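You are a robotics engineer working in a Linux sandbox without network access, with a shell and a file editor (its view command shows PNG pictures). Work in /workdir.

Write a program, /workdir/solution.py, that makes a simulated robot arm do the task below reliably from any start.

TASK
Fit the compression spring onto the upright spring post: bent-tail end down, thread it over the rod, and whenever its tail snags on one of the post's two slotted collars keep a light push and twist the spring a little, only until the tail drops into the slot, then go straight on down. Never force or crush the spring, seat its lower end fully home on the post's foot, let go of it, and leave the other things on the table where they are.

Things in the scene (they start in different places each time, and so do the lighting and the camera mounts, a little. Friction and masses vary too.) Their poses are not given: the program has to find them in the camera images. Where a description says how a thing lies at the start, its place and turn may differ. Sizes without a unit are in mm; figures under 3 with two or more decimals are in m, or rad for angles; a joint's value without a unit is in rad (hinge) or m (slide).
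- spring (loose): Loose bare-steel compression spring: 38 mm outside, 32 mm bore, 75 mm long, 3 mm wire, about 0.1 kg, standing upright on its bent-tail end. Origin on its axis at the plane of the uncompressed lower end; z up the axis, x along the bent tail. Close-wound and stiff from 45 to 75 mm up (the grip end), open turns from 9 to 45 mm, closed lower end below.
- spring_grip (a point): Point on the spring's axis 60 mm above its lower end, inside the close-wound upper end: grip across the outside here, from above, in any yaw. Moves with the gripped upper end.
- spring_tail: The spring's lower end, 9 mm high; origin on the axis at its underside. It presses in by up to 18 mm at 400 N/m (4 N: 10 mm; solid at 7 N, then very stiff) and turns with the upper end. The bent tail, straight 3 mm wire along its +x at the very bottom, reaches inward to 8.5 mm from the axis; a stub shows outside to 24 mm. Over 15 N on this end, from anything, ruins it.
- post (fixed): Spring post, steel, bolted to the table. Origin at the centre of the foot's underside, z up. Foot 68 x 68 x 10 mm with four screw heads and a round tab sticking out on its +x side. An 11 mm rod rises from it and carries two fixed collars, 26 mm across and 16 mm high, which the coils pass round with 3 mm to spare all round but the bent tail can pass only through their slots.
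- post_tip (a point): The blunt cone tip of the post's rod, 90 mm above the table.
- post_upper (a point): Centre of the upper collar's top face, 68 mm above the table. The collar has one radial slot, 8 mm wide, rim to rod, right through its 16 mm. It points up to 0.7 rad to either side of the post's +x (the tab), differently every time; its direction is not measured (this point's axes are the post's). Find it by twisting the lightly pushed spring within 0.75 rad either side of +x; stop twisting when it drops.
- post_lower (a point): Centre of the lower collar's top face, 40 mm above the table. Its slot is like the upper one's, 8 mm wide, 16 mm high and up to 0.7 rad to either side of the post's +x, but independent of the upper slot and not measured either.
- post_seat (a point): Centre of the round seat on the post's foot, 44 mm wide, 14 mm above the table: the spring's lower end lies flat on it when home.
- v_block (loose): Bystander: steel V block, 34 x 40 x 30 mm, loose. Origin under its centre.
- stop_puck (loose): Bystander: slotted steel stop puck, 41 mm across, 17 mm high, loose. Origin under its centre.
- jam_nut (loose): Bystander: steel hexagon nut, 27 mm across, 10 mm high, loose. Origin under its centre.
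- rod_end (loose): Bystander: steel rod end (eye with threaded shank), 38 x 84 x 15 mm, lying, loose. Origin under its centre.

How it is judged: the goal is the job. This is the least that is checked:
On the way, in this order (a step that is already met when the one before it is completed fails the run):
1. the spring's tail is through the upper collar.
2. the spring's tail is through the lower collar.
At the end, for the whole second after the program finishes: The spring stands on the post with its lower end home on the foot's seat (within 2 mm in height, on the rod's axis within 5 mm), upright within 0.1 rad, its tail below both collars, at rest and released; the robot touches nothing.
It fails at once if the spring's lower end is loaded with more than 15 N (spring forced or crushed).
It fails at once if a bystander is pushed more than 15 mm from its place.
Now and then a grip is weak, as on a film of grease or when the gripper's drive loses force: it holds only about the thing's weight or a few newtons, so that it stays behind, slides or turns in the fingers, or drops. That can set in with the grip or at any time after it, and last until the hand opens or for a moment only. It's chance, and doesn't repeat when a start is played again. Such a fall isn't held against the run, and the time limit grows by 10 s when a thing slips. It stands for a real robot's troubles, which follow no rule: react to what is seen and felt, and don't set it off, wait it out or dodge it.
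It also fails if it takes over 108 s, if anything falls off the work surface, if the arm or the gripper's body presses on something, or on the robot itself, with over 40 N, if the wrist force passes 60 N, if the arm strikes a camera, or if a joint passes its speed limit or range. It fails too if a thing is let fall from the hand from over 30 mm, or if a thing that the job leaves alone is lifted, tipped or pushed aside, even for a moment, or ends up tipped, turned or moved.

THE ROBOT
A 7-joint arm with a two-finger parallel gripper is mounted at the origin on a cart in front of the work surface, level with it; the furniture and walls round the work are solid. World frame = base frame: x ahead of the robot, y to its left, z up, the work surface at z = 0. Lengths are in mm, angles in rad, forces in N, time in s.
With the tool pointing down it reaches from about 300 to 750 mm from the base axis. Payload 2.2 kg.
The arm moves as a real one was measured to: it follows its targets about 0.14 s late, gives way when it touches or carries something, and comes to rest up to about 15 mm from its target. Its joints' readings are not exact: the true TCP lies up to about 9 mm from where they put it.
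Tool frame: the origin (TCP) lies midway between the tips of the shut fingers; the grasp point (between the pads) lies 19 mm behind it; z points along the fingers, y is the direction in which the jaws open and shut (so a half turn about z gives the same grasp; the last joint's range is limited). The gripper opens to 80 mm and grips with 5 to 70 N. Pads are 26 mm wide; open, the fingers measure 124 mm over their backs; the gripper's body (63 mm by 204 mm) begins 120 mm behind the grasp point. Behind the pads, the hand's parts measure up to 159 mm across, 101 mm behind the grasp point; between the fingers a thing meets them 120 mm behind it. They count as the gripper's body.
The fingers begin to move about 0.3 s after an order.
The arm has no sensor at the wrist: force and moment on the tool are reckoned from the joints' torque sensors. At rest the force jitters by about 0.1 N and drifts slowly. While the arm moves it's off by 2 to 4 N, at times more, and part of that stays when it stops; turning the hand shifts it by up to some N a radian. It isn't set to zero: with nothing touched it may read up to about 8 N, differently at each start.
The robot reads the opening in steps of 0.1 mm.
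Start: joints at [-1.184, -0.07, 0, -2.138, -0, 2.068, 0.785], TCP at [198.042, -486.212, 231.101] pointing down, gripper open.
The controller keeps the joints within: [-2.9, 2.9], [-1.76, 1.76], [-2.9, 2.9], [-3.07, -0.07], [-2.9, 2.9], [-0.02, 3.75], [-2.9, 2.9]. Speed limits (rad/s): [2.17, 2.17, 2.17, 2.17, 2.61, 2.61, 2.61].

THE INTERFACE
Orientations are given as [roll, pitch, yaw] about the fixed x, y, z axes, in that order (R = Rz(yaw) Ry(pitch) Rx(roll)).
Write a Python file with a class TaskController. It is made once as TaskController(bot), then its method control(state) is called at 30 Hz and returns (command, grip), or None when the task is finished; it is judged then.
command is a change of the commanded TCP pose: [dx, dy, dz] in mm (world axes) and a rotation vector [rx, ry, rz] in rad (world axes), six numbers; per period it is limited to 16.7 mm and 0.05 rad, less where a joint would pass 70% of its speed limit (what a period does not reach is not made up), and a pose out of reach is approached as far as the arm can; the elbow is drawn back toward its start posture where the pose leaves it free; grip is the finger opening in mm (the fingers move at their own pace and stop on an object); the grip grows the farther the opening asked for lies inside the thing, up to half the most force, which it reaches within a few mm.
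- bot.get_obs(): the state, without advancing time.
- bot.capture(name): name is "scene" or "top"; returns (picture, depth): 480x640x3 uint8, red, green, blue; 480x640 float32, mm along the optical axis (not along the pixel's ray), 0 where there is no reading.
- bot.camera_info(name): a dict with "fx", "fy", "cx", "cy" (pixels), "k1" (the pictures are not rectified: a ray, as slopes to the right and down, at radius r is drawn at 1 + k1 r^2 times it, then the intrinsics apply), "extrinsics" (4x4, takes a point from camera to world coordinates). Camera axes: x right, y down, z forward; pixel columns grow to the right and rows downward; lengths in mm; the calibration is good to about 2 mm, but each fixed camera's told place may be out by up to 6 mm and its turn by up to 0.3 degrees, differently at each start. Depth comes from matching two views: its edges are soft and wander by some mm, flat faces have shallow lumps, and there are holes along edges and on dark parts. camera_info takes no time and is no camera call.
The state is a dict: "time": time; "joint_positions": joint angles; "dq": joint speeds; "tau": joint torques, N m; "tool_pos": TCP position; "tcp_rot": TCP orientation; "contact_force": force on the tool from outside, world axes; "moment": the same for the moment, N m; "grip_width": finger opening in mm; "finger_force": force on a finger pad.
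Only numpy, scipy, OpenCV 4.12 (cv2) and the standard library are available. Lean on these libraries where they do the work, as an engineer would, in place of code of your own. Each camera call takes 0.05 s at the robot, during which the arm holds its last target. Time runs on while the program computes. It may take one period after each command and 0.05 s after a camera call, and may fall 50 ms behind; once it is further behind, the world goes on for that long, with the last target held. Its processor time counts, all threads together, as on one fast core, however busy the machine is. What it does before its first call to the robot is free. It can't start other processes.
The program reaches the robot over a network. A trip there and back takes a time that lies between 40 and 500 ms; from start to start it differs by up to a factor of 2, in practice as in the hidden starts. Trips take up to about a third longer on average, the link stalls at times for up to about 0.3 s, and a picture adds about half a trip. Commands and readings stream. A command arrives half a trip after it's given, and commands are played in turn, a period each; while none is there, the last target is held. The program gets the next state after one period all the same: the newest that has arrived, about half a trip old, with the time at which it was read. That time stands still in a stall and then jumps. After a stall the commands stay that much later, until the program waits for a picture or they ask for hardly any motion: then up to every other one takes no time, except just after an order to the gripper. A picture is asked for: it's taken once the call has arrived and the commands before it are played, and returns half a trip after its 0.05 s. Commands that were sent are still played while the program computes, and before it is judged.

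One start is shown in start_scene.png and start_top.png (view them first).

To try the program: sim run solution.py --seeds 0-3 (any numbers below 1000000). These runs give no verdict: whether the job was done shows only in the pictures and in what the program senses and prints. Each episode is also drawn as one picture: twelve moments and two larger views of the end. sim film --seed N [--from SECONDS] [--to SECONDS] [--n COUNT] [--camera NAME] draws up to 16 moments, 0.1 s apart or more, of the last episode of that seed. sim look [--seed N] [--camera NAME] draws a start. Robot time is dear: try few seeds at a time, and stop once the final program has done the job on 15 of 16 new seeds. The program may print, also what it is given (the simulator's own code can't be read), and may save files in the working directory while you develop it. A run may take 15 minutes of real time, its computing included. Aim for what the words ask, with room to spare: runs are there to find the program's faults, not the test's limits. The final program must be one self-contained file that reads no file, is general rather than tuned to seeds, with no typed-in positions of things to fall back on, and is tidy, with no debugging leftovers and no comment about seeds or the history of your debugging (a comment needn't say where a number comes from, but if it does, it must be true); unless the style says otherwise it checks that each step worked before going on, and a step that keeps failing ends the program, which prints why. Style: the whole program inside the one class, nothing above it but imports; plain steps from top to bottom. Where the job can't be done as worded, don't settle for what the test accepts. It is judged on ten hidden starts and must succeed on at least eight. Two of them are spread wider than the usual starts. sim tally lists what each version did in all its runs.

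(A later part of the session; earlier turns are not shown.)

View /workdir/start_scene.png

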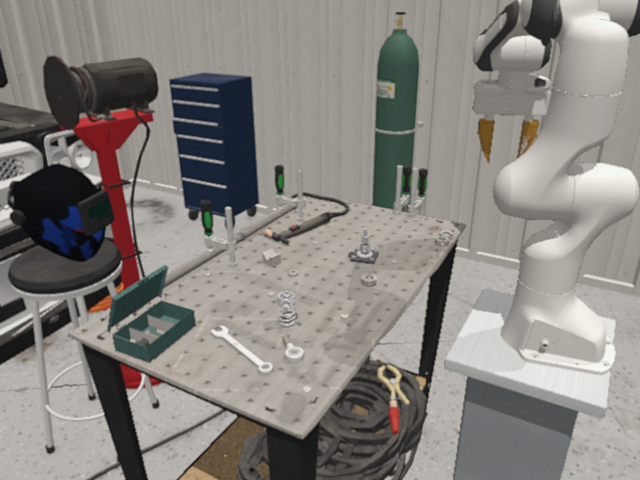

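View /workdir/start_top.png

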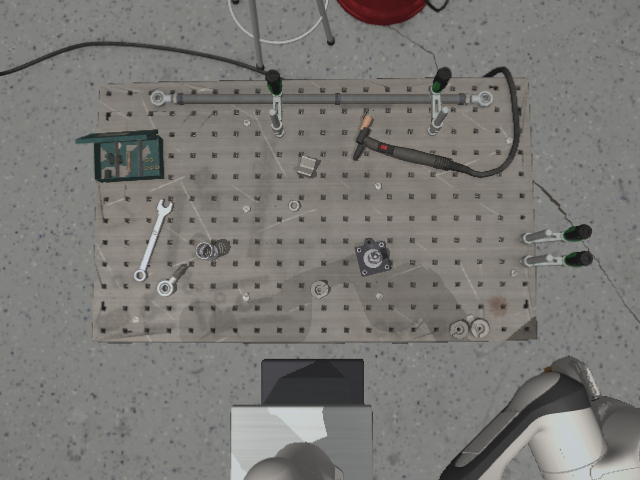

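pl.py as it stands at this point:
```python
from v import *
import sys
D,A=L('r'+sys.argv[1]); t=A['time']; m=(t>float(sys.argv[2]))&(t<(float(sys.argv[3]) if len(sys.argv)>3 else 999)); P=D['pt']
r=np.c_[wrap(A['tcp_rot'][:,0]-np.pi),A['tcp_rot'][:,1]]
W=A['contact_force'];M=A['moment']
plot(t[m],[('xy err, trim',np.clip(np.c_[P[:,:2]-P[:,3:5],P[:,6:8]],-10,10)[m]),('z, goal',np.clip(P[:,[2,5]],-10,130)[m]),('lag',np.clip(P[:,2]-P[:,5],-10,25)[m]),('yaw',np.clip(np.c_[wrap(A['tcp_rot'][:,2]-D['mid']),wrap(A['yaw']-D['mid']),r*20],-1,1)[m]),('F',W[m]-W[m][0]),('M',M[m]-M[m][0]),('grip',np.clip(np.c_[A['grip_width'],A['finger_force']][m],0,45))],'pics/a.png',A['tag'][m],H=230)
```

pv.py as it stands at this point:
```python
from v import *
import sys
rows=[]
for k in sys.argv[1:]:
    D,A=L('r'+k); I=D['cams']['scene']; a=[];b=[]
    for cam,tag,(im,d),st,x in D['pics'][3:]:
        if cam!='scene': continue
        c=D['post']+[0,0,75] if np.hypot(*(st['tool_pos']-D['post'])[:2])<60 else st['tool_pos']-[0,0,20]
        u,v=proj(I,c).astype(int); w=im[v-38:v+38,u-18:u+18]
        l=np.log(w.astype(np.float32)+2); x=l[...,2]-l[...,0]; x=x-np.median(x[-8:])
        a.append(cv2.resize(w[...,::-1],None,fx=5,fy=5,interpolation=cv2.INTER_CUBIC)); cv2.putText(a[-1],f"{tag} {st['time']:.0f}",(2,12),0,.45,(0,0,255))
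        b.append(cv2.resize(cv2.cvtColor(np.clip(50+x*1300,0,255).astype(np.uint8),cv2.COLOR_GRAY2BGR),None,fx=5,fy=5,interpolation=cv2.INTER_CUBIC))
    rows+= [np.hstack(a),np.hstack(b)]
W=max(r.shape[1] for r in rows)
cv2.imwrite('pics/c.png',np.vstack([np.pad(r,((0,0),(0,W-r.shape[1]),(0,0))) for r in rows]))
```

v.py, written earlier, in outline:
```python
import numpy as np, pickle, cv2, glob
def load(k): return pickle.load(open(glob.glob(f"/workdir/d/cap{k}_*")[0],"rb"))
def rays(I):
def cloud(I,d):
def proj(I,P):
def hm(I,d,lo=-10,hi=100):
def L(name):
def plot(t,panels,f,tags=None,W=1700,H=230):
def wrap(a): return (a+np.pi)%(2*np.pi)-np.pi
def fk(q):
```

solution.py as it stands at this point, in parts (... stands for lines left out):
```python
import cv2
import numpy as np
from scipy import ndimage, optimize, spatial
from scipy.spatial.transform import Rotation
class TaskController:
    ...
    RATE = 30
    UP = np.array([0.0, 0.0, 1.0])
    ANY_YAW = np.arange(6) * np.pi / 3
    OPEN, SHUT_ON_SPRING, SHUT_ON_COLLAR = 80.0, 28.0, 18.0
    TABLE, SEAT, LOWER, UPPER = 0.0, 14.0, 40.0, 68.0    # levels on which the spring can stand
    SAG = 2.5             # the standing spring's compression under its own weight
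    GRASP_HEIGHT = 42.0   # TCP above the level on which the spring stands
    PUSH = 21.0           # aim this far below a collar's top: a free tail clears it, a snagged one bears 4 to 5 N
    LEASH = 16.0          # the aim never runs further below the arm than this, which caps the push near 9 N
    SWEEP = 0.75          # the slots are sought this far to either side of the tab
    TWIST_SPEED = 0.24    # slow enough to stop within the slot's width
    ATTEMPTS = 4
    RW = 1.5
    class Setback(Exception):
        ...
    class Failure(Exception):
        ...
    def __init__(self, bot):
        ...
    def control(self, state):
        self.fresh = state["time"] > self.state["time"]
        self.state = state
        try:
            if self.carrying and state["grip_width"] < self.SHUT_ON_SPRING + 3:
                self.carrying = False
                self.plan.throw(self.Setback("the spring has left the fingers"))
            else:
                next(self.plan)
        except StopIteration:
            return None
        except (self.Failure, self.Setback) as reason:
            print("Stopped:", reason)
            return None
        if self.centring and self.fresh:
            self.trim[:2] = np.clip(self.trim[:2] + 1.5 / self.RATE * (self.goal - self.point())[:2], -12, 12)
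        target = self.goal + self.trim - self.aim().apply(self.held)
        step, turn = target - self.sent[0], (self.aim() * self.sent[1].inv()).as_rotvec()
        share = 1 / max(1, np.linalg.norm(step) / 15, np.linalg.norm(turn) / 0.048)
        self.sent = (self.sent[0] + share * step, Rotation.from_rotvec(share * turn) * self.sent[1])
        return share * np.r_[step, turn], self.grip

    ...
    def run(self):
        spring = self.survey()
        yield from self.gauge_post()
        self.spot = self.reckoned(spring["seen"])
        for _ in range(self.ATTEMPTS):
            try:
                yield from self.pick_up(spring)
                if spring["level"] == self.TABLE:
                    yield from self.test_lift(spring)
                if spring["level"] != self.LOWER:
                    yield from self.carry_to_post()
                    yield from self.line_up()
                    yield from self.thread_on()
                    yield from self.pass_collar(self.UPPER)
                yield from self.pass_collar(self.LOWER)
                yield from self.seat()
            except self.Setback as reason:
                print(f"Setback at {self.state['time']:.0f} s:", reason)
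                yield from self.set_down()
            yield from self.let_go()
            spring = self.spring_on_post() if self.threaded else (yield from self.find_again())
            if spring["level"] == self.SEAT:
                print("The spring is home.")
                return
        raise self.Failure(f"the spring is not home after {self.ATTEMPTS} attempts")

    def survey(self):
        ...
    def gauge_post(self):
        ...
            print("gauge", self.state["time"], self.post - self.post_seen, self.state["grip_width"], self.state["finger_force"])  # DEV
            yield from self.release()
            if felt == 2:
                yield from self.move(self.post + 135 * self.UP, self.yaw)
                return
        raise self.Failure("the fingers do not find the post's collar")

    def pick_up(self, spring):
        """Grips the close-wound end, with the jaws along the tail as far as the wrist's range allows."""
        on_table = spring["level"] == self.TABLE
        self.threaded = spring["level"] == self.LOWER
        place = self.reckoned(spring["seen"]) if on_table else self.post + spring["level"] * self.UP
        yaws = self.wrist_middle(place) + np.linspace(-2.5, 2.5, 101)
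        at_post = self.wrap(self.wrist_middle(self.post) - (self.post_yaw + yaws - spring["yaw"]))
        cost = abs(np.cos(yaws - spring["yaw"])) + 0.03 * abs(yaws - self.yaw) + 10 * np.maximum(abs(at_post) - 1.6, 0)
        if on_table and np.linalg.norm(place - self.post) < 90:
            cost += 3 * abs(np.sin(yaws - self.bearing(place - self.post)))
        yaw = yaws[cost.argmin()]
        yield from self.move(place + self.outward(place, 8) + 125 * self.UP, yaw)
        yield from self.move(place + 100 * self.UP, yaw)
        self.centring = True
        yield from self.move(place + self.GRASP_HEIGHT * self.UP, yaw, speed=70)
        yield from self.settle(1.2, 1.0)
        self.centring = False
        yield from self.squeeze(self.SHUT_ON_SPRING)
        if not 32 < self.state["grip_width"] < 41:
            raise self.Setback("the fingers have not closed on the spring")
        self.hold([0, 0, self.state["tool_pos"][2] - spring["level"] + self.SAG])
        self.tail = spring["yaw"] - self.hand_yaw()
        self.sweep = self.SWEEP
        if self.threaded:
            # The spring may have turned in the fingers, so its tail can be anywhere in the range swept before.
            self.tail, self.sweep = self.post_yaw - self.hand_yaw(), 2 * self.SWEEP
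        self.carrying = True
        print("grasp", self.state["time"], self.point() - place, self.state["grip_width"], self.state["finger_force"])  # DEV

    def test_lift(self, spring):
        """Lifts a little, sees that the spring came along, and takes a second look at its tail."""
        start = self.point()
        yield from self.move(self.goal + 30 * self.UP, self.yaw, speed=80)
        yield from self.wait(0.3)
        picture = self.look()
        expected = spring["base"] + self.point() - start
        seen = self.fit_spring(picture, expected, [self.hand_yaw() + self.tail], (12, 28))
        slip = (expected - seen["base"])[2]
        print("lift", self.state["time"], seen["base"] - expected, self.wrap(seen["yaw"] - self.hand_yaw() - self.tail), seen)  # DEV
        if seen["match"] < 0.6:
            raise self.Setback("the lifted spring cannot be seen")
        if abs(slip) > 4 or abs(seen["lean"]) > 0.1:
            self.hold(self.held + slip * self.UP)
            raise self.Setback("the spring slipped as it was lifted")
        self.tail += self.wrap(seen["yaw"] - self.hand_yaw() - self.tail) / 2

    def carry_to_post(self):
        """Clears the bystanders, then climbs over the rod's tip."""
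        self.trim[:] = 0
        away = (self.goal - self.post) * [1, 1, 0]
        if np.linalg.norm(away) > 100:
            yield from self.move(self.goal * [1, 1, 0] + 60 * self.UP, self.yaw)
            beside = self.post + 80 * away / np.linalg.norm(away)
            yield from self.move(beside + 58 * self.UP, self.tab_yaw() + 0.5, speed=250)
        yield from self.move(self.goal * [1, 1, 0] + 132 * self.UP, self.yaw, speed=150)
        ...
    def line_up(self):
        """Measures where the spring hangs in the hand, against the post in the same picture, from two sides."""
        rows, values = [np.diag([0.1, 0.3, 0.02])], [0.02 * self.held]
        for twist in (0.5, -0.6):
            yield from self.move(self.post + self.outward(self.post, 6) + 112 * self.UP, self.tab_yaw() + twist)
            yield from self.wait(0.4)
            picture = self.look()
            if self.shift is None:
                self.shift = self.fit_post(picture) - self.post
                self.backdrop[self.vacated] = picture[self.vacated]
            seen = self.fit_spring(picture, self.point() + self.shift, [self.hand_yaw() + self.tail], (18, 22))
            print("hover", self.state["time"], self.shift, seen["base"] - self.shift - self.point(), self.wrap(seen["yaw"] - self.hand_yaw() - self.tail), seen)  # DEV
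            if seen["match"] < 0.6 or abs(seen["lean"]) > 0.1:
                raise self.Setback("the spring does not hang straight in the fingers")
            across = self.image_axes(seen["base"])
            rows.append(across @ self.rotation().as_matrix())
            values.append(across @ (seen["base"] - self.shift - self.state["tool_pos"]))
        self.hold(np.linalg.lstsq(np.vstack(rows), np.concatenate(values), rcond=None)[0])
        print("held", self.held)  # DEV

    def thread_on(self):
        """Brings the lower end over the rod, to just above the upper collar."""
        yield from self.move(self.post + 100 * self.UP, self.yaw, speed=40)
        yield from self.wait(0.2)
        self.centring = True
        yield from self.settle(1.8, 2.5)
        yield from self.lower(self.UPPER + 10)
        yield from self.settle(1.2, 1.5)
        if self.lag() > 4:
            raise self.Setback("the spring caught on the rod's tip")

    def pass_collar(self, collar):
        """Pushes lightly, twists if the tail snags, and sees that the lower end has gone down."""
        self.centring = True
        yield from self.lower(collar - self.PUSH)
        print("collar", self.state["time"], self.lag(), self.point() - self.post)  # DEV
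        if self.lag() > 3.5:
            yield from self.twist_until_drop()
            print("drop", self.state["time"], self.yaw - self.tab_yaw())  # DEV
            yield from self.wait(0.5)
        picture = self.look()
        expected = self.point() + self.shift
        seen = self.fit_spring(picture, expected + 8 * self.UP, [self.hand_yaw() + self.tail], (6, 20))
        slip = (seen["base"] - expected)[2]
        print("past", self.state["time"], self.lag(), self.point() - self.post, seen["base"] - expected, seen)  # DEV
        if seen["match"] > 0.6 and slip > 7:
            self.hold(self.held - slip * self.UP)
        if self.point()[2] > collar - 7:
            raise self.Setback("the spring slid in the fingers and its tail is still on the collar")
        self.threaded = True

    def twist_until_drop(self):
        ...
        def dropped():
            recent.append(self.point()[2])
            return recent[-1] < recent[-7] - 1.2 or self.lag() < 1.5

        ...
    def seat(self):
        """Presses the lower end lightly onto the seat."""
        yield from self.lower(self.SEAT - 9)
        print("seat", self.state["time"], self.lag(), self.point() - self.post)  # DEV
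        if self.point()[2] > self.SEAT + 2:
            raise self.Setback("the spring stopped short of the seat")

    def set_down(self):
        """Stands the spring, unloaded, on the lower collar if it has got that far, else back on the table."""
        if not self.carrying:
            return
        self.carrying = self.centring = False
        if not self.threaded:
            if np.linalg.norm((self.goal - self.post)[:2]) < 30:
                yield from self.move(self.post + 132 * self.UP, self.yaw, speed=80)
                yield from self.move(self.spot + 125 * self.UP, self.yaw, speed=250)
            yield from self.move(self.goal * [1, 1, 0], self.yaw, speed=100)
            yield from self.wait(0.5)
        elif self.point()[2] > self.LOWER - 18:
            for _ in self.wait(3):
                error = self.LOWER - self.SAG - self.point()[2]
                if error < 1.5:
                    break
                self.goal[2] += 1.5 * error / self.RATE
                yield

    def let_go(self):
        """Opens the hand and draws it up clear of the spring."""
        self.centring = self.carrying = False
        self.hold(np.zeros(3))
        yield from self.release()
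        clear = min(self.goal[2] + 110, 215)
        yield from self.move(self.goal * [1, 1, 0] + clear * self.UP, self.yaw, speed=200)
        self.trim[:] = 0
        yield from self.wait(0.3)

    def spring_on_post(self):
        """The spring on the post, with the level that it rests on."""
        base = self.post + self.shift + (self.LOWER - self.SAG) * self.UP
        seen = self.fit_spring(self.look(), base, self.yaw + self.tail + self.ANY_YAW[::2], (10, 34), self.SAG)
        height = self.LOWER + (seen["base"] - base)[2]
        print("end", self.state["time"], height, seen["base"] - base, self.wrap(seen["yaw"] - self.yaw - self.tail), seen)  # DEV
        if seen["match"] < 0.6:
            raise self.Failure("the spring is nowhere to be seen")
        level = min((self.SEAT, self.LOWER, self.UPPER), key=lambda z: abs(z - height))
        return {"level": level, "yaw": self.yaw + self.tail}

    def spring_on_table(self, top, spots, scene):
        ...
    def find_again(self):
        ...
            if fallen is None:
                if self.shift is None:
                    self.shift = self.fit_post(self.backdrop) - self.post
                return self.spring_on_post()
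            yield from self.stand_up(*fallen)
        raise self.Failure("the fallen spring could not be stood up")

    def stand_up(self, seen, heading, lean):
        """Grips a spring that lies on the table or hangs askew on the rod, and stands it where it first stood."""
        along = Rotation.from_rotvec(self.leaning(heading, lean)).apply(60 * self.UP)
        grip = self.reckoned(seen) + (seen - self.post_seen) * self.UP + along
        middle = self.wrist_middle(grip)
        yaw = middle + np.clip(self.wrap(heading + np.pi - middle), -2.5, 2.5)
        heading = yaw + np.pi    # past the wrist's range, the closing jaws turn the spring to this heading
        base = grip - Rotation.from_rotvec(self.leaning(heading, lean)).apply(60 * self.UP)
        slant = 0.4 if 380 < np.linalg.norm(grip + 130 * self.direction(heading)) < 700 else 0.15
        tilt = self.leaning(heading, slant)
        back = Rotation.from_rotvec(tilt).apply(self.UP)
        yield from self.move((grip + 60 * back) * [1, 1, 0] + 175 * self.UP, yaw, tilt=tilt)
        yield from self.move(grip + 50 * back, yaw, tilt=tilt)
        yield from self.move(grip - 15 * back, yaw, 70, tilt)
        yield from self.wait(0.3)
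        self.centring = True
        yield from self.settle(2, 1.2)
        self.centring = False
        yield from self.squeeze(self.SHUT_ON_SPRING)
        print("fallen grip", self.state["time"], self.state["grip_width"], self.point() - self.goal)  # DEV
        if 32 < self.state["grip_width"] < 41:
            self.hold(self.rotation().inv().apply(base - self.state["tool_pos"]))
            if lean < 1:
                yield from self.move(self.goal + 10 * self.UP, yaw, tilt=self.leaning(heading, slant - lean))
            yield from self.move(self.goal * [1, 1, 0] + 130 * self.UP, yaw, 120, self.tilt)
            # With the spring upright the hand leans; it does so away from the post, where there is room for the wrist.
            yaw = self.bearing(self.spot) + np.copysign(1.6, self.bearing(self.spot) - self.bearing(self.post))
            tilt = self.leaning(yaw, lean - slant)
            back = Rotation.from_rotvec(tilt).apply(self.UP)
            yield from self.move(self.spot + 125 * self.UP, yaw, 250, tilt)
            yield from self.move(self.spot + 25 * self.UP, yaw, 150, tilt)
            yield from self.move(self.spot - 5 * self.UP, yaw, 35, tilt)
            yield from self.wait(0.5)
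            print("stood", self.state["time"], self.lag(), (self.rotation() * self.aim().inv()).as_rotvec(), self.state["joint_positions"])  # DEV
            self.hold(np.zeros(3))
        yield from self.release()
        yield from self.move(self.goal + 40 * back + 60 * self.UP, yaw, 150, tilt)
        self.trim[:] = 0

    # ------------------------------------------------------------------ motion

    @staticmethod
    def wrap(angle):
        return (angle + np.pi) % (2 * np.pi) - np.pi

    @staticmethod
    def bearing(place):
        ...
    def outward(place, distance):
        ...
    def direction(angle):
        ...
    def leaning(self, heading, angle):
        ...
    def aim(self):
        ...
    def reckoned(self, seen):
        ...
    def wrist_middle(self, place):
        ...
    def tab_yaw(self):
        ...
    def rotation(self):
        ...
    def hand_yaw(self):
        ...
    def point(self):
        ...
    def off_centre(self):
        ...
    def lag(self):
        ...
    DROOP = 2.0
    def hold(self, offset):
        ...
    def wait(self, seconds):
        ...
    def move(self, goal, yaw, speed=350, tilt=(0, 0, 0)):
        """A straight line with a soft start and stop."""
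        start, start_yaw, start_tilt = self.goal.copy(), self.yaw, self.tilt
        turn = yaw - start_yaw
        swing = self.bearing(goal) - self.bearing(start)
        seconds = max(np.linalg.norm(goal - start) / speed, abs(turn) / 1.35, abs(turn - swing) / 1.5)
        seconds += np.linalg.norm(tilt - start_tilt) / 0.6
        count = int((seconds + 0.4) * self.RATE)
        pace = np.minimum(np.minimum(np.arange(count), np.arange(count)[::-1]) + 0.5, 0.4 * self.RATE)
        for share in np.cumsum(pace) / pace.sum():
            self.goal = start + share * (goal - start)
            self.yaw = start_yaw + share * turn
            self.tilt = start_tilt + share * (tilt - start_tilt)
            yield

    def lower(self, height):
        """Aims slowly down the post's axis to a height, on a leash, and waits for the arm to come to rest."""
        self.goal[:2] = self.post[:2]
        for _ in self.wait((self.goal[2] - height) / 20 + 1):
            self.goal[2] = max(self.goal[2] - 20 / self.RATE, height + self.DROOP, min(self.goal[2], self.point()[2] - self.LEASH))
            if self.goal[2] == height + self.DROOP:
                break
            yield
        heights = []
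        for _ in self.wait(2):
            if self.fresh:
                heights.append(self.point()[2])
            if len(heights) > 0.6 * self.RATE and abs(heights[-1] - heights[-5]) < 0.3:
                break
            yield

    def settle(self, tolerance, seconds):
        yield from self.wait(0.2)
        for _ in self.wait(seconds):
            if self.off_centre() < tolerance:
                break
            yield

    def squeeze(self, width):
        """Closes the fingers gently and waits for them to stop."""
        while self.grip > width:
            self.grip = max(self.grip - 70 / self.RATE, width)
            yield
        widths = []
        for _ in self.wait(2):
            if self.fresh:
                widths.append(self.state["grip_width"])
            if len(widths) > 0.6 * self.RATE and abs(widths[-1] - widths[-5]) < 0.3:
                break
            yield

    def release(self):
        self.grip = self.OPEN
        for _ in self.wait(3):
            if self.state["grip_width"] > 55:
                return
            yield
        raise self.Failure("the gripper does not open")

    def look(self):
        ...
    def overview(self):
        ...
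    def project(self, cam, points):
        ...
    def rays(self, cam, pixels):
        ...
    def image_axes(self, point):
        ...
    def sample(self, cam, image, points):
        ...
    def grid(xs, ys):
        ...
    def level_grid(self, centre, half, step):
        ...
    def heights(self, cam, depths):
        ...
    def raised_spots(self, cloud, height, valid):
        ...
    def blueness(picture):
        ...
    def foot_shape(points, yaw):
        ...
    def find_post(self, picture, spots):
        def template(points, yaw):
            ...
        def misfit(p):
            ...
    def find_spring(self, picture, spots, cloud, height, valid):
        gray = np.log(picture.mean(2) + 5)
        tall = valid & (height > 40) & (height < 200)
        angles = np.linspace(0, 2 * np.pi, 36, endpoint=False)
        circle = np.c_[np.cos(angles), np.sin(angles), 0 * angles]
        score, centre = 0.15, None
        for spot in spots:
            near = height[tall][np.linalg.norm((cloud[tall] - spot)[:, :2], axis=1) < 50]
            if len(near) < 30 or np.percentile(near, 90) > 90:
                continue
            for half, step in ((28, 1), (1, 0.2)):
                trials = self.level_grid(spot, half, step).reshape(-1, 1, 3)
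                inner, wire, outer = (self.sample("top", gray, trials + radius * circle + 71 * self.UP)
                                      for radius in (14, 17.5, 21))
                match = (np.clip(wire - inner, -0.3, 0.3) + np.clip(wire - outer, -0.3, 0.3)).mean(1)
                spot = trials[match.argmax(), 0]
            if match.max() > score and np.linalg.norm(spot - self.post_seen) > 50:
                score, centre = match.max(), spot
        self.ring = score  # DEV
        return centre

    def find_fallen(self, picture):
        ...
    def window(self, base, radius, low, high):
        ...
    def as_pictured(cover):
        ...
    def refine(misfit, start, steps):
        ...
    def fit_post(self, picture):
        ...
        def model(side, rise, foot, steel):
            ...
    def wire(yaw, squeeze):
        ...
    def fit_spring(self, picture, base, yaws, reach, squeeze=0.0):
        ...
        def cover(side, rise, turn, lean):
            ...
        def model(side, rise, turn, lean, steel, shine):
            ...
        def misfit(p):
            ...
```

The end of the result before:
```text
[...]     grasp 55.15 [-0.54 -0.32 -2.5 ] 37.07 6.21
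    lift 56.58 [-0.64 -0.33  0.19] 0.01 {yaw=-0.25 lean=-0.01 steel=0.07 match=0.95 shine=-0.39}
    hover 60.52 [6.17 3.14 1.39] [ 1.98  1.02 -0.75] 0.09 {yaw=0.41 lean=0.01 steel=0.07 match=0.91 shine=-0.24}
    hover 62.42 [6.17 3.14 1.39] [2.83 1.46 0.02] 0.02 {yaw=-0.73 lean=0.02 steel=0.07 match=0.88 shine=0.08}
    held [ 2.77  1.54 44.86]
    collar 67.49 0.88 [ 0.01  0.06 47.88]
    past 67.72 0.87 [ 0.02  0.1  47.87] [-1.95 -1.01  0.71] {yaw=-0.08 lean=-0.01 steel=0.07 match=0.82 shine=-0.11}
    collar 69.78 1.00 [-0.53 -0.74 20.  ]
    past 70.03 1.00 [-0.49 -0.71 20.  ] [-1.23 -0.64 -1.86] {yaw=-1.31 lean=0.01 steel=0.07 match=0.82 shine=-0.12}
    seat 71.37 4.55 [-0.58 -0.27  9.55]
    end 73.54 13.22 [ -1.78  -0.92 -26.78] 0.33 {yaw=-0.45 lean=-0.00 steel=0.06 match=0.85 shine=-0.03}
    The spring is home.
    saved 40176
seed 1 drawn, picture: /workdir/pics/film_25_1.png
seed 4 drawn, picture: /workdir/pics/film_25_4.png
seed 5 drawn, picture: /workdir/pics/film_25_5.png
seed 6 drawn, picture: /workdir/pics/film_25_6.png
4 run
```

```bash
cd /workdir; python3 pl.py 42516 38; python3 pv.py 42516; sim film --seed 4 --from 36 --to 39 --n 2 --camera scene; python3 -c "
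from v import *
D,A=L('r40176'); m=(A['time']>54.3)&(A['time']<56.5); print(np.c_[A['time'],A['grip'],A['grip_width'],A['finger_force']][m][::3].round(2))
D,A=L('r42735'); p=[x for x in D['pics'] if x[0]=='top']; I=D['cams']['top']; u,v=proj(I,[570,-170,15]).astype(int)
cv2.imwrite('pics/b.png',np.hstack([cv2.resize(x[2][0][v-45:v+45,u-45:u+60,::-1],None,fx=5,fy=5,interpolation=cv2.INTER_CUBIC) for x in p[::2][:3]]))"
```

View /workdir/pics/a.png

View /workdir/pics/c.png

View /workdir/pics/b.png

```text
picture: /workdir/pics/part_1_4.png
[[54.32 28.   54.14  0.  ]
 [54.42 28.   47.17  0.  ]
 [54.52 28.   40.2   0.  ]
 [54.62 28.   35.85 35.  ]
 [54.72 28.   35.85 35.  ]
 [54.82 28.   35.35 26.12]
 [54.84 28.   36.46 11.19]
 [55.02 28.   37.07  6.21]
 [55.12 28.   37.07  6.21]
 [55.22 28.   37.07  6.21]
 [55.31 28.   37.07  6.21]
 [55.42 28.   35.05 35.38]
 [55.52 28.   34.95 35.  ]
 [55.62 28.   34.95 35.  ]
 [55.72 28.   34.95 35.  ]
 [55.82 28.   34.95 35.  ]
 [55.92 28.   34.95 35.  ]
 [56.02 28.   34.95 35.  ]
 [56.11 28.   34.95 35.  ]
 [56.22 28.   34.95 35.  ]]
```

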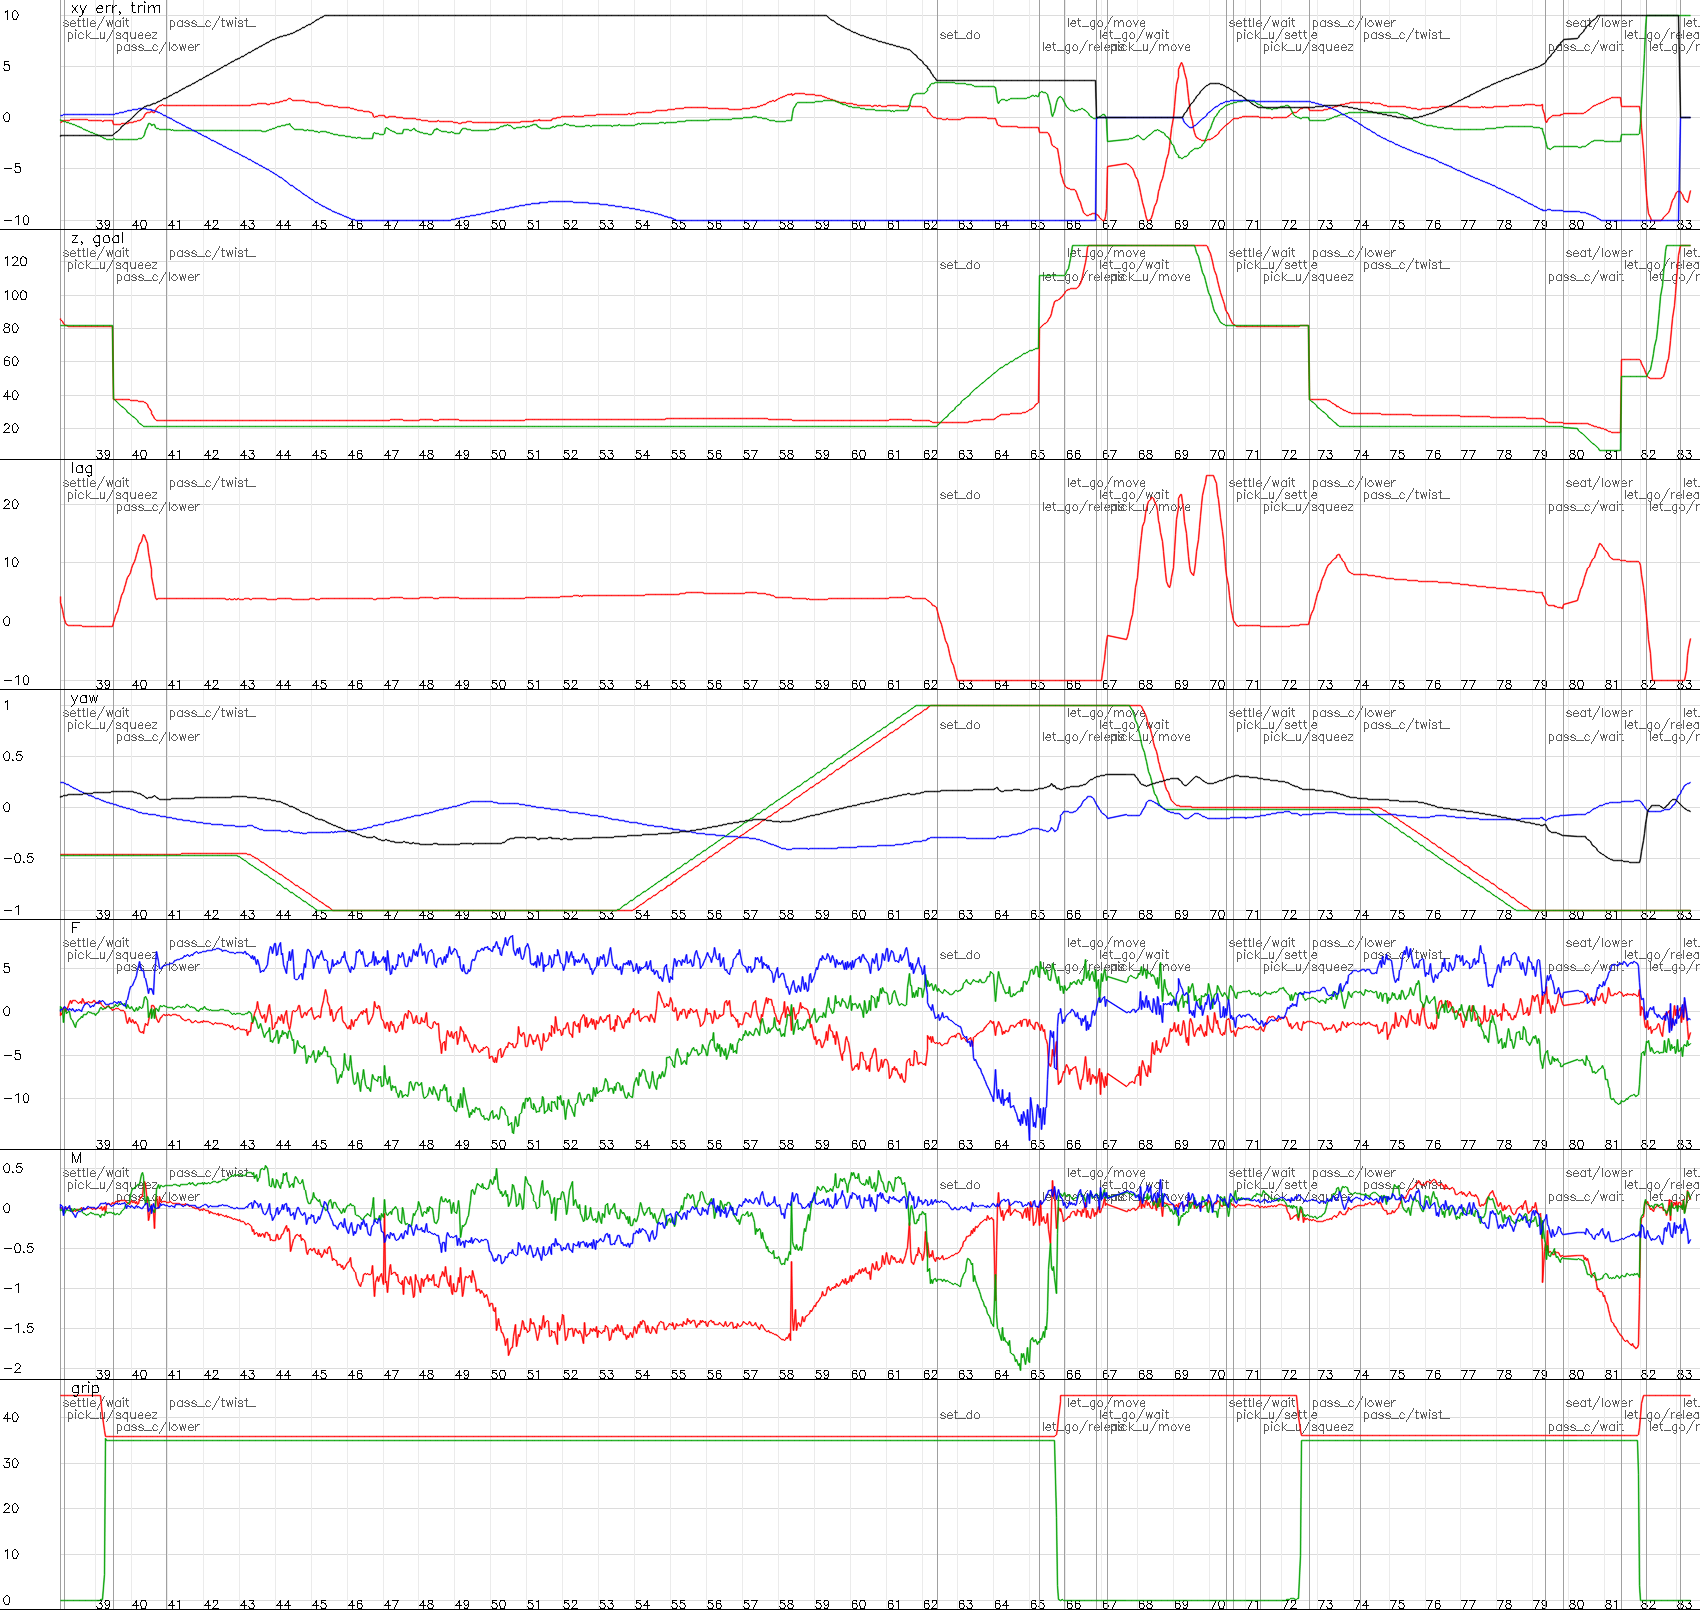

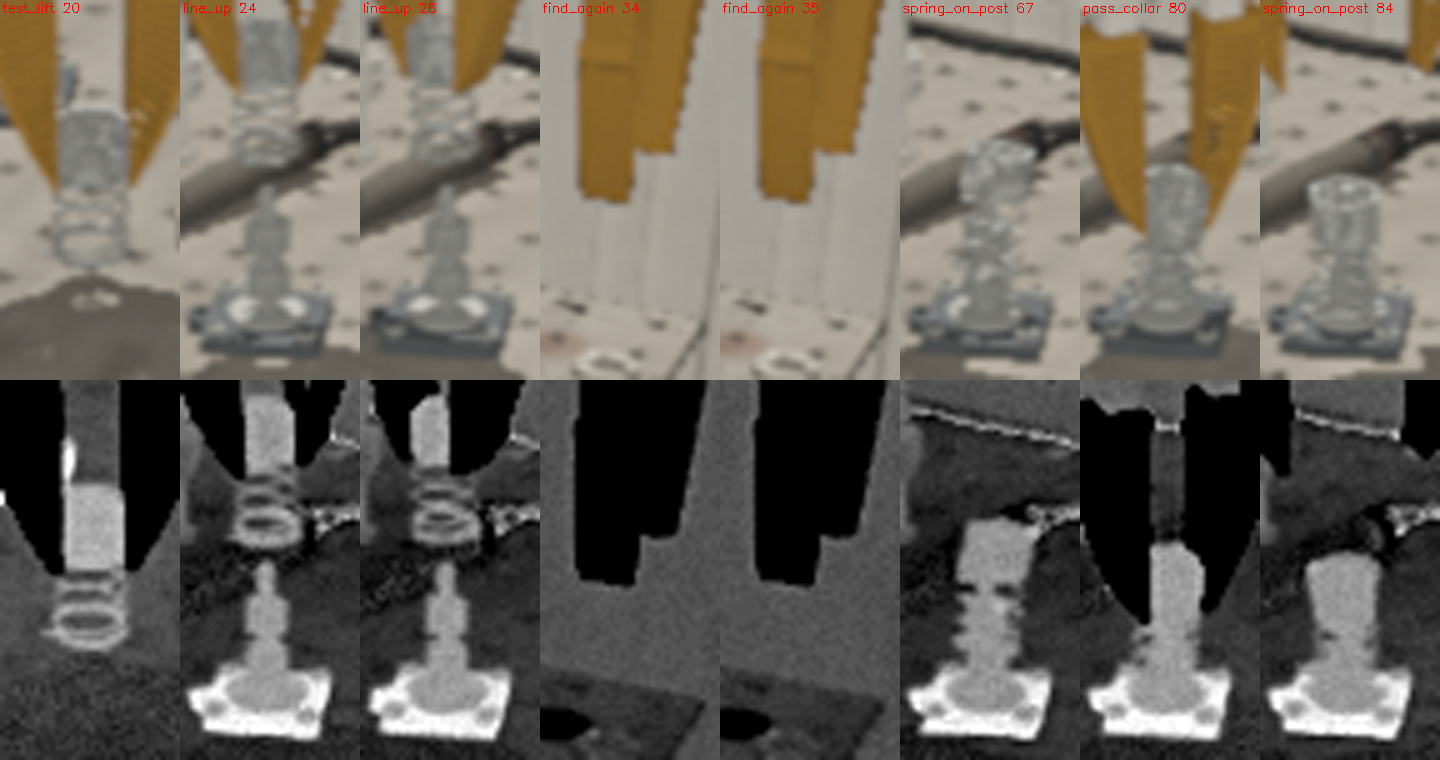

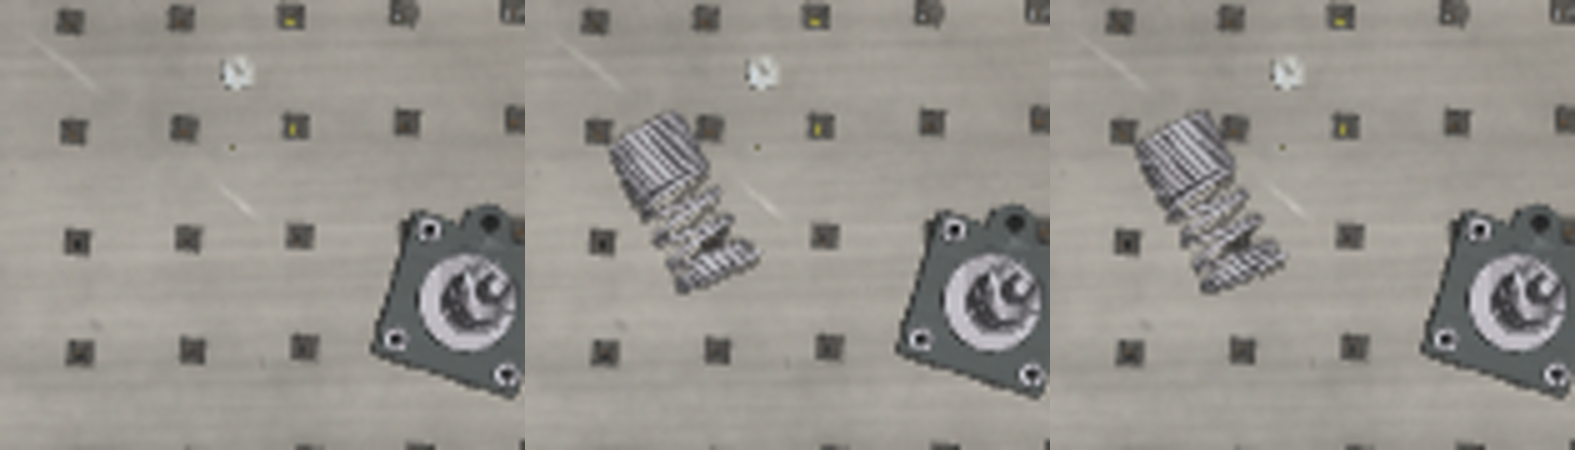

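```bash
cd /workdir; python3 -c "
from v import *
D,A=L('r40955'); sp=abs(A['dq'])/np.array([2.17]*4+[2.61]*3); i=sp.max(1)>.55; print(np.c_[A['time'],sp][i][::3].round(2), set(A['tag'][i]))"
python3 - <<'E'
s=open('solution.py').read()
def rep(a,b):
    global s
    assert s.count(a)==1,(a,s.count(a)); s=s.replace(a,b)
def between(a,b,new):
    global s
    i=s.index(a); j=s.index(b,i); s=s[:i]+new+s[j:]
rep('''            self.trim[:2] = np.clip(self.trim[:2] + 1.5 / self.RATE * (self.goal - self.point())[:2], -12, 12)
''','''            error = (self.goal - self.point())[:2]
            if self.threaded:    # the collars guide the spring now: do not fight them
                error -= np.clip(error, -1.2, 1.2)
            self.trim[:2] = np.clip(self.trim[:2] + 1.5 * error / self.RATE, -14, 14)
''')
rep('''                yield from self.pick_up(spring)
                if spring["level"] == self.TABLE:
                    yield from self.test_lift(spring)
                if spring["level"] != self.LOWER:
''','''                if spring["level"] == self.TABLE:
                    yield from self.pick_up(spring)
                    yield from self.test_lift(spring)
                else:
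                    yield from self.grip_on_post(spring)
                if not self.threaded:
''')
between("    def pick_up","    def test_lift",'''    def pick_up(self, spring):
        """Grips the standing spring, turned so that the wrist has room to twist it at the post."""
        place = self.reckoned(spring["seen"])
        yaws = self.wrist_middle(place) + np.linspace(-2.5, 2.5, 101)
        at_post = self.wrap(self.wrist_middle(self.post) - (self.post_yaw + yaws - spring["yaw"]))
        # Jaws along the tail bear a snag's moment squarely.
        cost = abs(np.cos(yaws - spring["yaw"])) + 0.03 * abs(yaws - self.yaw) + 10 * np.maximum(abs(at_post) - 1.6, 0)
        if np.linalg.norm(place - self.post) < 90:
            cost += 3 * abs(np.sin(yaws - self.bearing(place - self.post)))
        yaw = yaws[cost.argmin()]
        self.threaded = False
        yield from self.move(place + self.outward(place, 8) + 125 * self.UP, yaw)
        yield from self.move(place + 100 * self.UP, yaw)
        self.centring = True
        yield from self.move(place + self.GRASP_HEIGHT * self.UP, yaw, 70)
        yield from self.settle(1.2, 1.0)
        yield from self.grasp(self.TABLE)
        self.tail, self.sweep = spring["yaw"] - self.hand_yaw(), self.SWEEP

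    def grip_on_post(self, spring):
        """Grips the spring on a collar. The jaws take out its lean along the camera's view; the hand follows the rest."""
        right = self.image_axes(self.post)[0]
        middle = self.wrist_middle(self.post)
        yaw = middle + self.wrap(2 * (self.bearing(right) - middle)) / 2
        tilt = self.leaning(self.bearing(right), spring["lean"])
        axis = Rotation.from_rotvec(tilt).apply(self.UP)
        base = self.post + spring["side"] * right + spring["level"] * self.UP
        self.threaded = False
        yield from self.move(base + self.outward(base, 8) + 125 * axis, yaw, tilt=tilt)
        yield from self.move(base + 100 * axis, yaw, tilt=tilt)
        self.centring = True
        yield from self.move(base + self.GRASP_HEIGHT * axis, yaw, 70, tilt)
        yield from self.settle(1.2, 1.0)
        self.threaded = spring["level"] == self.LOWER
        yield from self.grasp(spring["level"])
        yield from self.move(self.post + spring["level"] * self.UP, yaw)
        # The spring may have turned unseen, so the slots are sought twice as far.
        self.tail, self.sweep = self.post_yaw - yaw, 2 * self.SWEEP

    def grasp(self, level):
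        """Closes on the spring that stands on a level, and steers its lower end from then on."""
        self.centring = False
        yield from self.squeeze(self.SHUT_ON_SPRING)
        if not 32 < self.state["grip_width"] < 41:
            raise self.Setback("the fingers have not closed on the spring")
        self.hold([0, 0, self.state["tool_pos"][2] - level + self.SAG])
        self.carrying = True
        print("grasp", self.state["time"], self.point() - self.goal, self.state["grip_width"], self.state["finger_force"])  # DEV

''')
rep('''        yield from self.move(self.post + 100 * self.UP, self.yaw, speed=40)
        yield from self.wait(0.2)
''','''        yield from self.move(self.post + 101 * self.UP, self.yaw, speed=40)
        yield from self.come_to_rest(lambda: self.point()[2], 0.3)
        print("droop", self.lag())  # DEV
        if abs(self.lag()) > 3:
            self.trim[2] -= self.lag()
''')
s=s.replace("self.lower(","self.slide(")
rep("self.lag() > 3.5","self.lag() > 5"); rep("self.lag() < 1.5","self.lag() < 2.5")
between("    def set_down","    def let_go",'''    def set_down(self):
        """Stands the spring, unloaded, on the lower collar if it has got that far, else back on the table."""
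        if not self.carrying or self.goal[2] < self.SEAT and self.threaded:
            return
        self.carrying = False
        if np.linalg.norm((self.goal - self.post)[:2]) < 30:
            yield from self.slide(self.LOWER + 4 if self.threaded else 128, speed=40)
            self.threaded = self.point()[2] < self.UPPER
            self.centring = False
            if self.threaded:
                return
            yield from self.move(self.spot + 125 * self.UP, self.yaw, 250)
        yield from self.move(self.goal * [1, 1, 0], self.yaw, 100)
        yield from self.wait(0.5)

''')
rep('''        return {"level": level, "yaw": self.yaw + self.tail}''','''        side = (seen["base"] - base) @ self.image_axes(base)[0]
        return {"level": level, "side": side, "lean": seen["lean"]}''')
rep("self.yaw + self.tail + self.ANY_YAW[::2]","self.post_yaw + self.ANY_YAW[::2]")
rep(", self.wrap(seen[\"yaw\"] - self.yaw - self.tail), seen)  # DEV",", seen)  # DEV")
between("    def lower(","    def settle",'''    def slide(self, height, speed=20):
        """Aims along the post's axis to a height, never far ahead of the arm, and waits for the arm to stop."""
        height += self.DROOP
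        self.goal[:2] = self.post[:2]
        for _ in self.wait(abs(height - self.goal[2]) / speed + 1):
            now, ahead = self.goal[2], self.goal[2] - self.point()[2]
            if now == height:
                break
            if height < now and ahead > -self.LEASH:
                self.goal[2] = max(now - speed / self.RATE, height)
            elif height > now and ahead < self.LEASH + 8:    # friction takes up the first 8 mm of a rise
                self.goal[2] = min(now + speed / self.RATE, height)
            yield
        yield from self.come_to_rest(lambda: self.point()[2], 0.6)

    def come_to_rest(self, reading, at_least):
        """Waits until a reading has stopped changing."""
        values = []
        for _ in self.wait(2):
            if self.fresh:
                values.append(reading())
            if len(values) > at_least * self.RATE and abs(values[-1] - values[-5]) < 0.3:
                break
            yield

''')
between("        widths = []","    def release",'''        yield from self.come_to_rest(lambda: self.state["grip_width"], 0.6)

''')
between("    def stand_up","    # ------------------------------------------------------------------ motion",'''    def stand_up(self, seen, heading, lean):
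        """Grips a spring that lies on the table or hangs askew on the rod, and stands it where it first stood."""
        base = self.reckoned(seen) + (seen - self.post_seen) * self.UP
        grip = base + Rotation.from_rotvec(self.leaning(heading, lean)).apply(60 * self.UP)
        middle = self.wrist_middle(grip)
        yaw = middle + np.clip(self.wrap(heading + np.pi - middle), -2.6, 2.6)
        skew = self.wrap(yaw - heading - np.pi)
        slant = 0.4 if 380 < np.linalg.norm(grip + 130 * self.direction(heading)) < 700 else 0.15
        tilt = self.leaning(heading, slant)
        back = Rotation.from_rotvec(tilt).apply(self.UP)
        yield from self.move((grip + 60 * back) * [1, 1, 0] + 175 * self.UP, yaw, 250, tilt)
        yield from self.move(grip + 50 * back, yaw, 250, tilt)
        yield from self.move(grip - 15 * back, yaw, 70, tilt)
        yield from self.wait(0.3)
        self.centring = True
        yield from self.settle(2, 1.2)
        self.centring = False
        yield from self.squeeze(self.SHUT_ON_SPRING)
        print("fallen grip", self.state["time"], self.state["grip_width"], self.point() - self.goal, skew)  # DEV
        if 32 < self.state["grip_width"] < 50:
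            self.hold(self.rotation().inv().apply(base - self.state["tool_pos"]))
            if lean < 1:
                yield from self.move(self.goal + 10 * self.UP, yaw, tilt=self.leaning(heading, slant - lean))
            yield from self.move(self.goal * [1, 1, 0] + 130 * self.UP, yaw, 120, self.tilt)
            # With the spring upright the hand leans; it does so away from the post, where there is room for the wrist.
            away = self.bearing(self.spot) + np.copysign(1.6, self.bearing(self.spot) - self.bearing(self.post))
            yaw, tilt = away + skew, self.leaning(away, lean - slant)
            back = Rotation.from_rotvec(tilt).apply(self.UP)
            yield from self.move(self.spot + 125 * self.UP, yaw, 200, tilt)
            yield from self.move(self.spot + 25 * self.UP, yaw, 150, tilt)
            yield from self.move(self.spot - 3 * self.UP, yaw, 35, tilt)
            yield from self.wait(0.5)
            print("stood", self.state["time"], self.lag(), (self.rotation() * self.aim().inv()).as_rotvec(), self.state["joint_positions"])  # DEV
            self.hold(np.zeros(3))
        yield from self.release()
        yield from self.move(self.goal + 40 * back + 60 * self.UP, yaw, 150, tilt)
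        self.trim[:] = 0

''')
rep("np.linalg.norm(tilt - start_tilt) / 0.6","np.linalg.norm(tilt - start_tilt) / 0.5")
rep("score, centre = 0.15, None","score, centre = 0.2, None")
open('solution.py','w').write(s)
E
cat > f1.py <<'E'
FAULTS={42516:(lambda s,w:w.startswith("thread") and s.point()[2]<90,46,.5)}
def _carry(s):
    k=int(s.cams['top']['extrinsics'][0,3]*100)
    if k in TOP and not s.fs.get("x"):
        s.fs["x"]=1; p=(s.goal+s.post)/2*[1,1,0]
        yield from s.move(s.goal*[1,1,0]+60*s.UP,s.yaw)
        yield from s.move(p+60*s.UP,s.yaw,tilt=s.leaning(TOP[k],.6)); yield from s.move(p+22*s.UP,s.yaw,tilt=s.tilt)
        s.carrying=False; yield from s.release(); yield from s.wait(.5); s.hold(np.zeros(3)); yield from s.move(s.goal+80*s.UP,s.yaw); raise s.Setback("injected")
    yield from _T.carry_to_post(s)
TOP={42735:0.5}
TaskController.carry_to_post=_carry
def _pc(s,c):
    k=int(s.cams['top']['extrinsics'][0,3]*100)
    if not s.fs.get("x") and (k,c) in ((42668,68),(40955,40)):
        s.fs["x"]=1
        if c==68: yield from s.move(s.goal,s.tab_yaw()+.6)
        s.centring=True; yield from s.slide(c-s.PUSH); print("inj",s.lag()); raise s.Setback("injected")
    yield from _T.pass_collar(s,c)
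TaskController.pass_collar=_pc
E
cat solution.py dev.py f1.py flt.py > r.py; sim run r.py --seeds 1,3,4,6 | grep -v -e gauge -e survey -e hover
```

```text
[[2.082e+01 6.000e-02 4.000e-02 4.000e-02 1.400e-01 5.800e-01 2.200e-01
  5.800e-01]
 [2.092e+01 6.000e-02 2.000e-02 7.000e-02 9.000e-02 6.700e-01 1.600e-01
  6.600e-01]
 [2.102e+01 7.000e-02 0.000e+00 8.000e-02 3.000e-02 7.000e-01 1.000e-01
  6.800e-01]
 [2.112e+01 7.000e-02 0.000e+00 7.000e-02 0.000e+00 6.900e-01 6.000e-02
  6.900e-01]
 [2.122e+01 7.000e-02 0.000e+00 5.000e-02 0.000e+00 6.600e-01 2.000e-02
  6.800e-01]
 [2.345e+01 3.000e-02 0.000e+00 3.000e-02 0.000e+00 5.800e-01 0.000e+00
  5.600e-01]
 [2.355e+01 6.000e-02 0.000e+00 7.000e-02 1.000e-02 6.800e-01 0.000e+00
  6.700e-01]
 [2.365e+01 1.000e-01 1.000e-02 1.200e-01 3.000e-02 7.000e-01 0.000e+00
  6.700e-01]
 [2.375e+01 1.200e-01 3.000e-02 1.700e-01 3.000e-02 7.000e-01 6.000e-02
  6.600e-01]
 [2.385e+01 1.200e-01 6.000e-02 2.000e-01 1.000e-02 7.000e-01 1.300e-01
  6.400e-01]
 [2.395e+01 1.100e-01 8.000e-02 2.000e-01 0.000e+00 7.000e-01 1.900e-01
  6.300e-01]
 [2.405e+01 7.000e-02 9.000e-02 1.400e-01 6.000e-02 5.800e-01 2.600e-01
  5.300e-01]] {np.str_('_carry/move')}
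seed 1: ran (48.16 s, 1.72 s of it while the program computed)
  peaks (forces smoothed over 0.04 s; joint_speed as a share of its limit): {'wrist_N': 9.84, 'joint_speed': 0.51}
  printed:
    grasp 18.02 [-1.14 -0.78  0.16] 35.65 35.00
    lift 19.37 [-3.02 -1.55  0.54] 0.03 {yaw=0.66 lean=-0.00 steel=0.08 match=0.97 shine=-0.24}
    held [ 0.7  -0.18 45.2 ]
    droop -0.22
    FAULT 27.59 thread/slide [ 612.52 -128.77   89.54]
    Setback at 29 s: the spring has left the fingers
    fallen None
    end 34.32 35.87 [ 1.48  0.82 -4.13] {yaw=0.52 lean=0.18 steel=0.08 match=0.96 shine=0.39}
    grasp 40.52 [ 0.1   1.66 -1.82] 35.75 34.96
    collar 42.82 0.30 [-0.43  2.79 19.3 ]
    past 43.11 0.30 [-0.43  2.77 19.3 ] [-0.31 -0.17 -5.01] {yaw=1.21 lean=-0.00 steel=0.08 match=0.84 shine=-0.04}
    seat 44.40 6.45 [-0.39  2.8  11.45]
    end 46.61 14.95 [  0.51   0.28 -25.05] {yaw=1.82 lean=-0.00 steel=0.08 match=0.95 shine=-0.23}
    The spring is home.
    saved 42516
seed 3: ran (72.17 s, 2.01 s of it while the program computed)
  peaks (forces smoothed over 0.04 s; joint_speed as a share of its limit): {'wrist_N': 4.55, 'joint_speed': 0.53}
  printed:
    grasp 16.55 [-0.09 -2.39 -0.68] 35.96 35.00
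    lift 17.88 [-1.26 -0.76 -0.78] 0.03 {yaw=2.77 lean=0.01 steel=0.06 match=0.94 shine=-0.07}
    held [ 1.74  0.44 42.27]
    droop 0.59
    inj 9.81
    Setback at 32 s: injected
    grasp 49.73 [-0.66  0.65 -0.26] 35.45 24.84
    lift 51.06 [-0.8  -0.48  0.2 ] -0.09 {yaw=0.72 lean=-0.01 steel=0.06 match=0.94 shine=-0.38}
    held [-3.68  0.74 42.95]
    droop 0.67
    collar 62.36 0.97 [ 0.02  0.06 47.97]
    past 62.62 0.97 [ 0.05  0.11 47.97] [-0.03 -0.01 -1.67] {yaw=-0.94 lean=0.00 steel=0.06 match=0.83 shine=-0.74}
    collar 64.71 8.03 [ 1.3   0.17 27.03]
    drop 66.24 -0.24
    past 67.03 2.12 [ 0.45  2.28 21.12] [-0.71 -0.33  1.3 ] {yaw=-0.67 lean=0.00 steel=0.06 match=0.85 shine=-0.31}
    seat 68.38 3.11 [0.41 2.16 8.11]
    end 70.58 13.60 [  0.71   0.32 -26.4 ] {yaw=-0.12 lean=0.01 steel=0.05 match=0.89 shine=-0.73}
    The spring is home.
    saved 42668
seed 4: ran (87.83 s, 1.66 s of it while the program computed)
  peaks (forces smoothed over 0.04 s; joint_speed as a share of its limit): {'wrist_N': 9.76, 'joint_speed': 0.59}
  printed:
    grasp 18.73 [ 2.8  -1.8   0.51] 35.75 35.00
    lift 20.30 [-2.21 -1.21  0.34] -0.06 {yaw=0.88 lean=-0.00 steel=0.07 match=0.96 shine=-0.11}
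    Setback at 26 s: injected
    fallen (array([ 549.48, -150.28,   14.76]), 0.4, 1.5707963267948966)
    fallen grip 38.73 40.80 [ 1.24 -0.39  1.05] -0.37
    stood 47.50 4.34 [0.   0.02 0.01] [ 0.98  0.84 -0.32 -1.89 -0.87  1.64  0.65]
    grasp 61.51 [-0.4  -1.58 -0.3 ] 35.96 35.00
    lift 62.89 [-0.76 -0.4  -0.67] 0.03 {yaw=2.78 lean=0.00 steel=0.07 match=0.97 shine=-0.04}
    held [-3.7  -0.68 44.79]
    droop 0.15
    collar 76.67 0.29 [ 0.07  0.17 47.29]
    past 76.99 0.28 [ 0.11  0.21 47.28] [ 0.2   0.08 -0.46] {yaw=-0.36 lean=0.01 steel=0.07 match=0.84 shine=-0.33}
    collar 79.03 9.34 [ 1.66 -0.31 28.34]
    drop 81.92 -0.38
    past 82.73 0.55 [-1.18  1.28 19.55] [-0.15 -0.07 -0.97] {yaw=-0.55 lean=-0.03 steel=0.07 match=0.84 shine=-0.45}
    seat 84.04 4.55 [-1.32  1.33  9.55]
    end 86.27 12.56 [ -0.29  -0.13 -27.44] {yaw=-0.60 lean=0.01 steel=0.07 match=0.90 shine=-0.55}
    The spring is home.
    saved 42735
seed 6: ran (55.66 s, 1.43 s of it while the program computed)
  peaks (forces smoothed over 0.04 s; joint_speed as a share of its limit): {'wrist_N': 4.99, 'joint_speed': 0.59}
  printed:
    grasp 17.82 [-1.21 -2.54 -1.05] 35.85 35.00
    lift 19.25 [-0.03 -0.02 -0.57] -0.12 {yaw=-0.80 lean=0.02 steel=0.06 match=0.98 shine=0.84}
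    held [ 5.33 -0.48 43.72]
    droop -0.56
    collar 30.97 0.28 [-1.06 -0.98 47.28]
    past 31.20 0.26 [-0.95 -0.47 47.26] [0.27 0.15 0.97] {yaw=-0.56 lean=0.01 steel=0.05 match=0.94 shine=0.20}
    inj 9.06
    Setback at 33 s: injected
    end 36.60 34.75 [ 1.22  0.67 -5.25] {yaw=1.94 lean=0.11 steel=0.05 match=0.96 shine=0.80}
    grasp 41.99 [-1.2   1.01 -1.23] 36.36 35.00
    collar 44.33 9.49 [ 0.74  3.08 28.49]
    drop 49.89 0.86
    past 50.64 -0.68 [-0.52 -0.79 18.32] [1.69 0.92 0.98] {yaw=0.15 lean=0.02 steel=0.05 match=0.85 shine=-0.08}
    seat 52.02 6.19 [-0.03 -0.24 11.19]
    end 54.14 16.52 [  1.97   1.08 -23.48] {yaw=1.86 lean=0.00 steel=0.05 match=0.94 shine=-0.05}
    The spring is home.
    saved 40955
seed 1 drawn, picture: /workdir/pics/film_29_1.png
seed 3 drawn, picture: /workdir/pics/film_29_3.png
seed 4 drawn, picture: /workdir/pics/film_29_4.png
seed 6 drawn, picture: /workdir/pics/film_29_6.png
4 run
```

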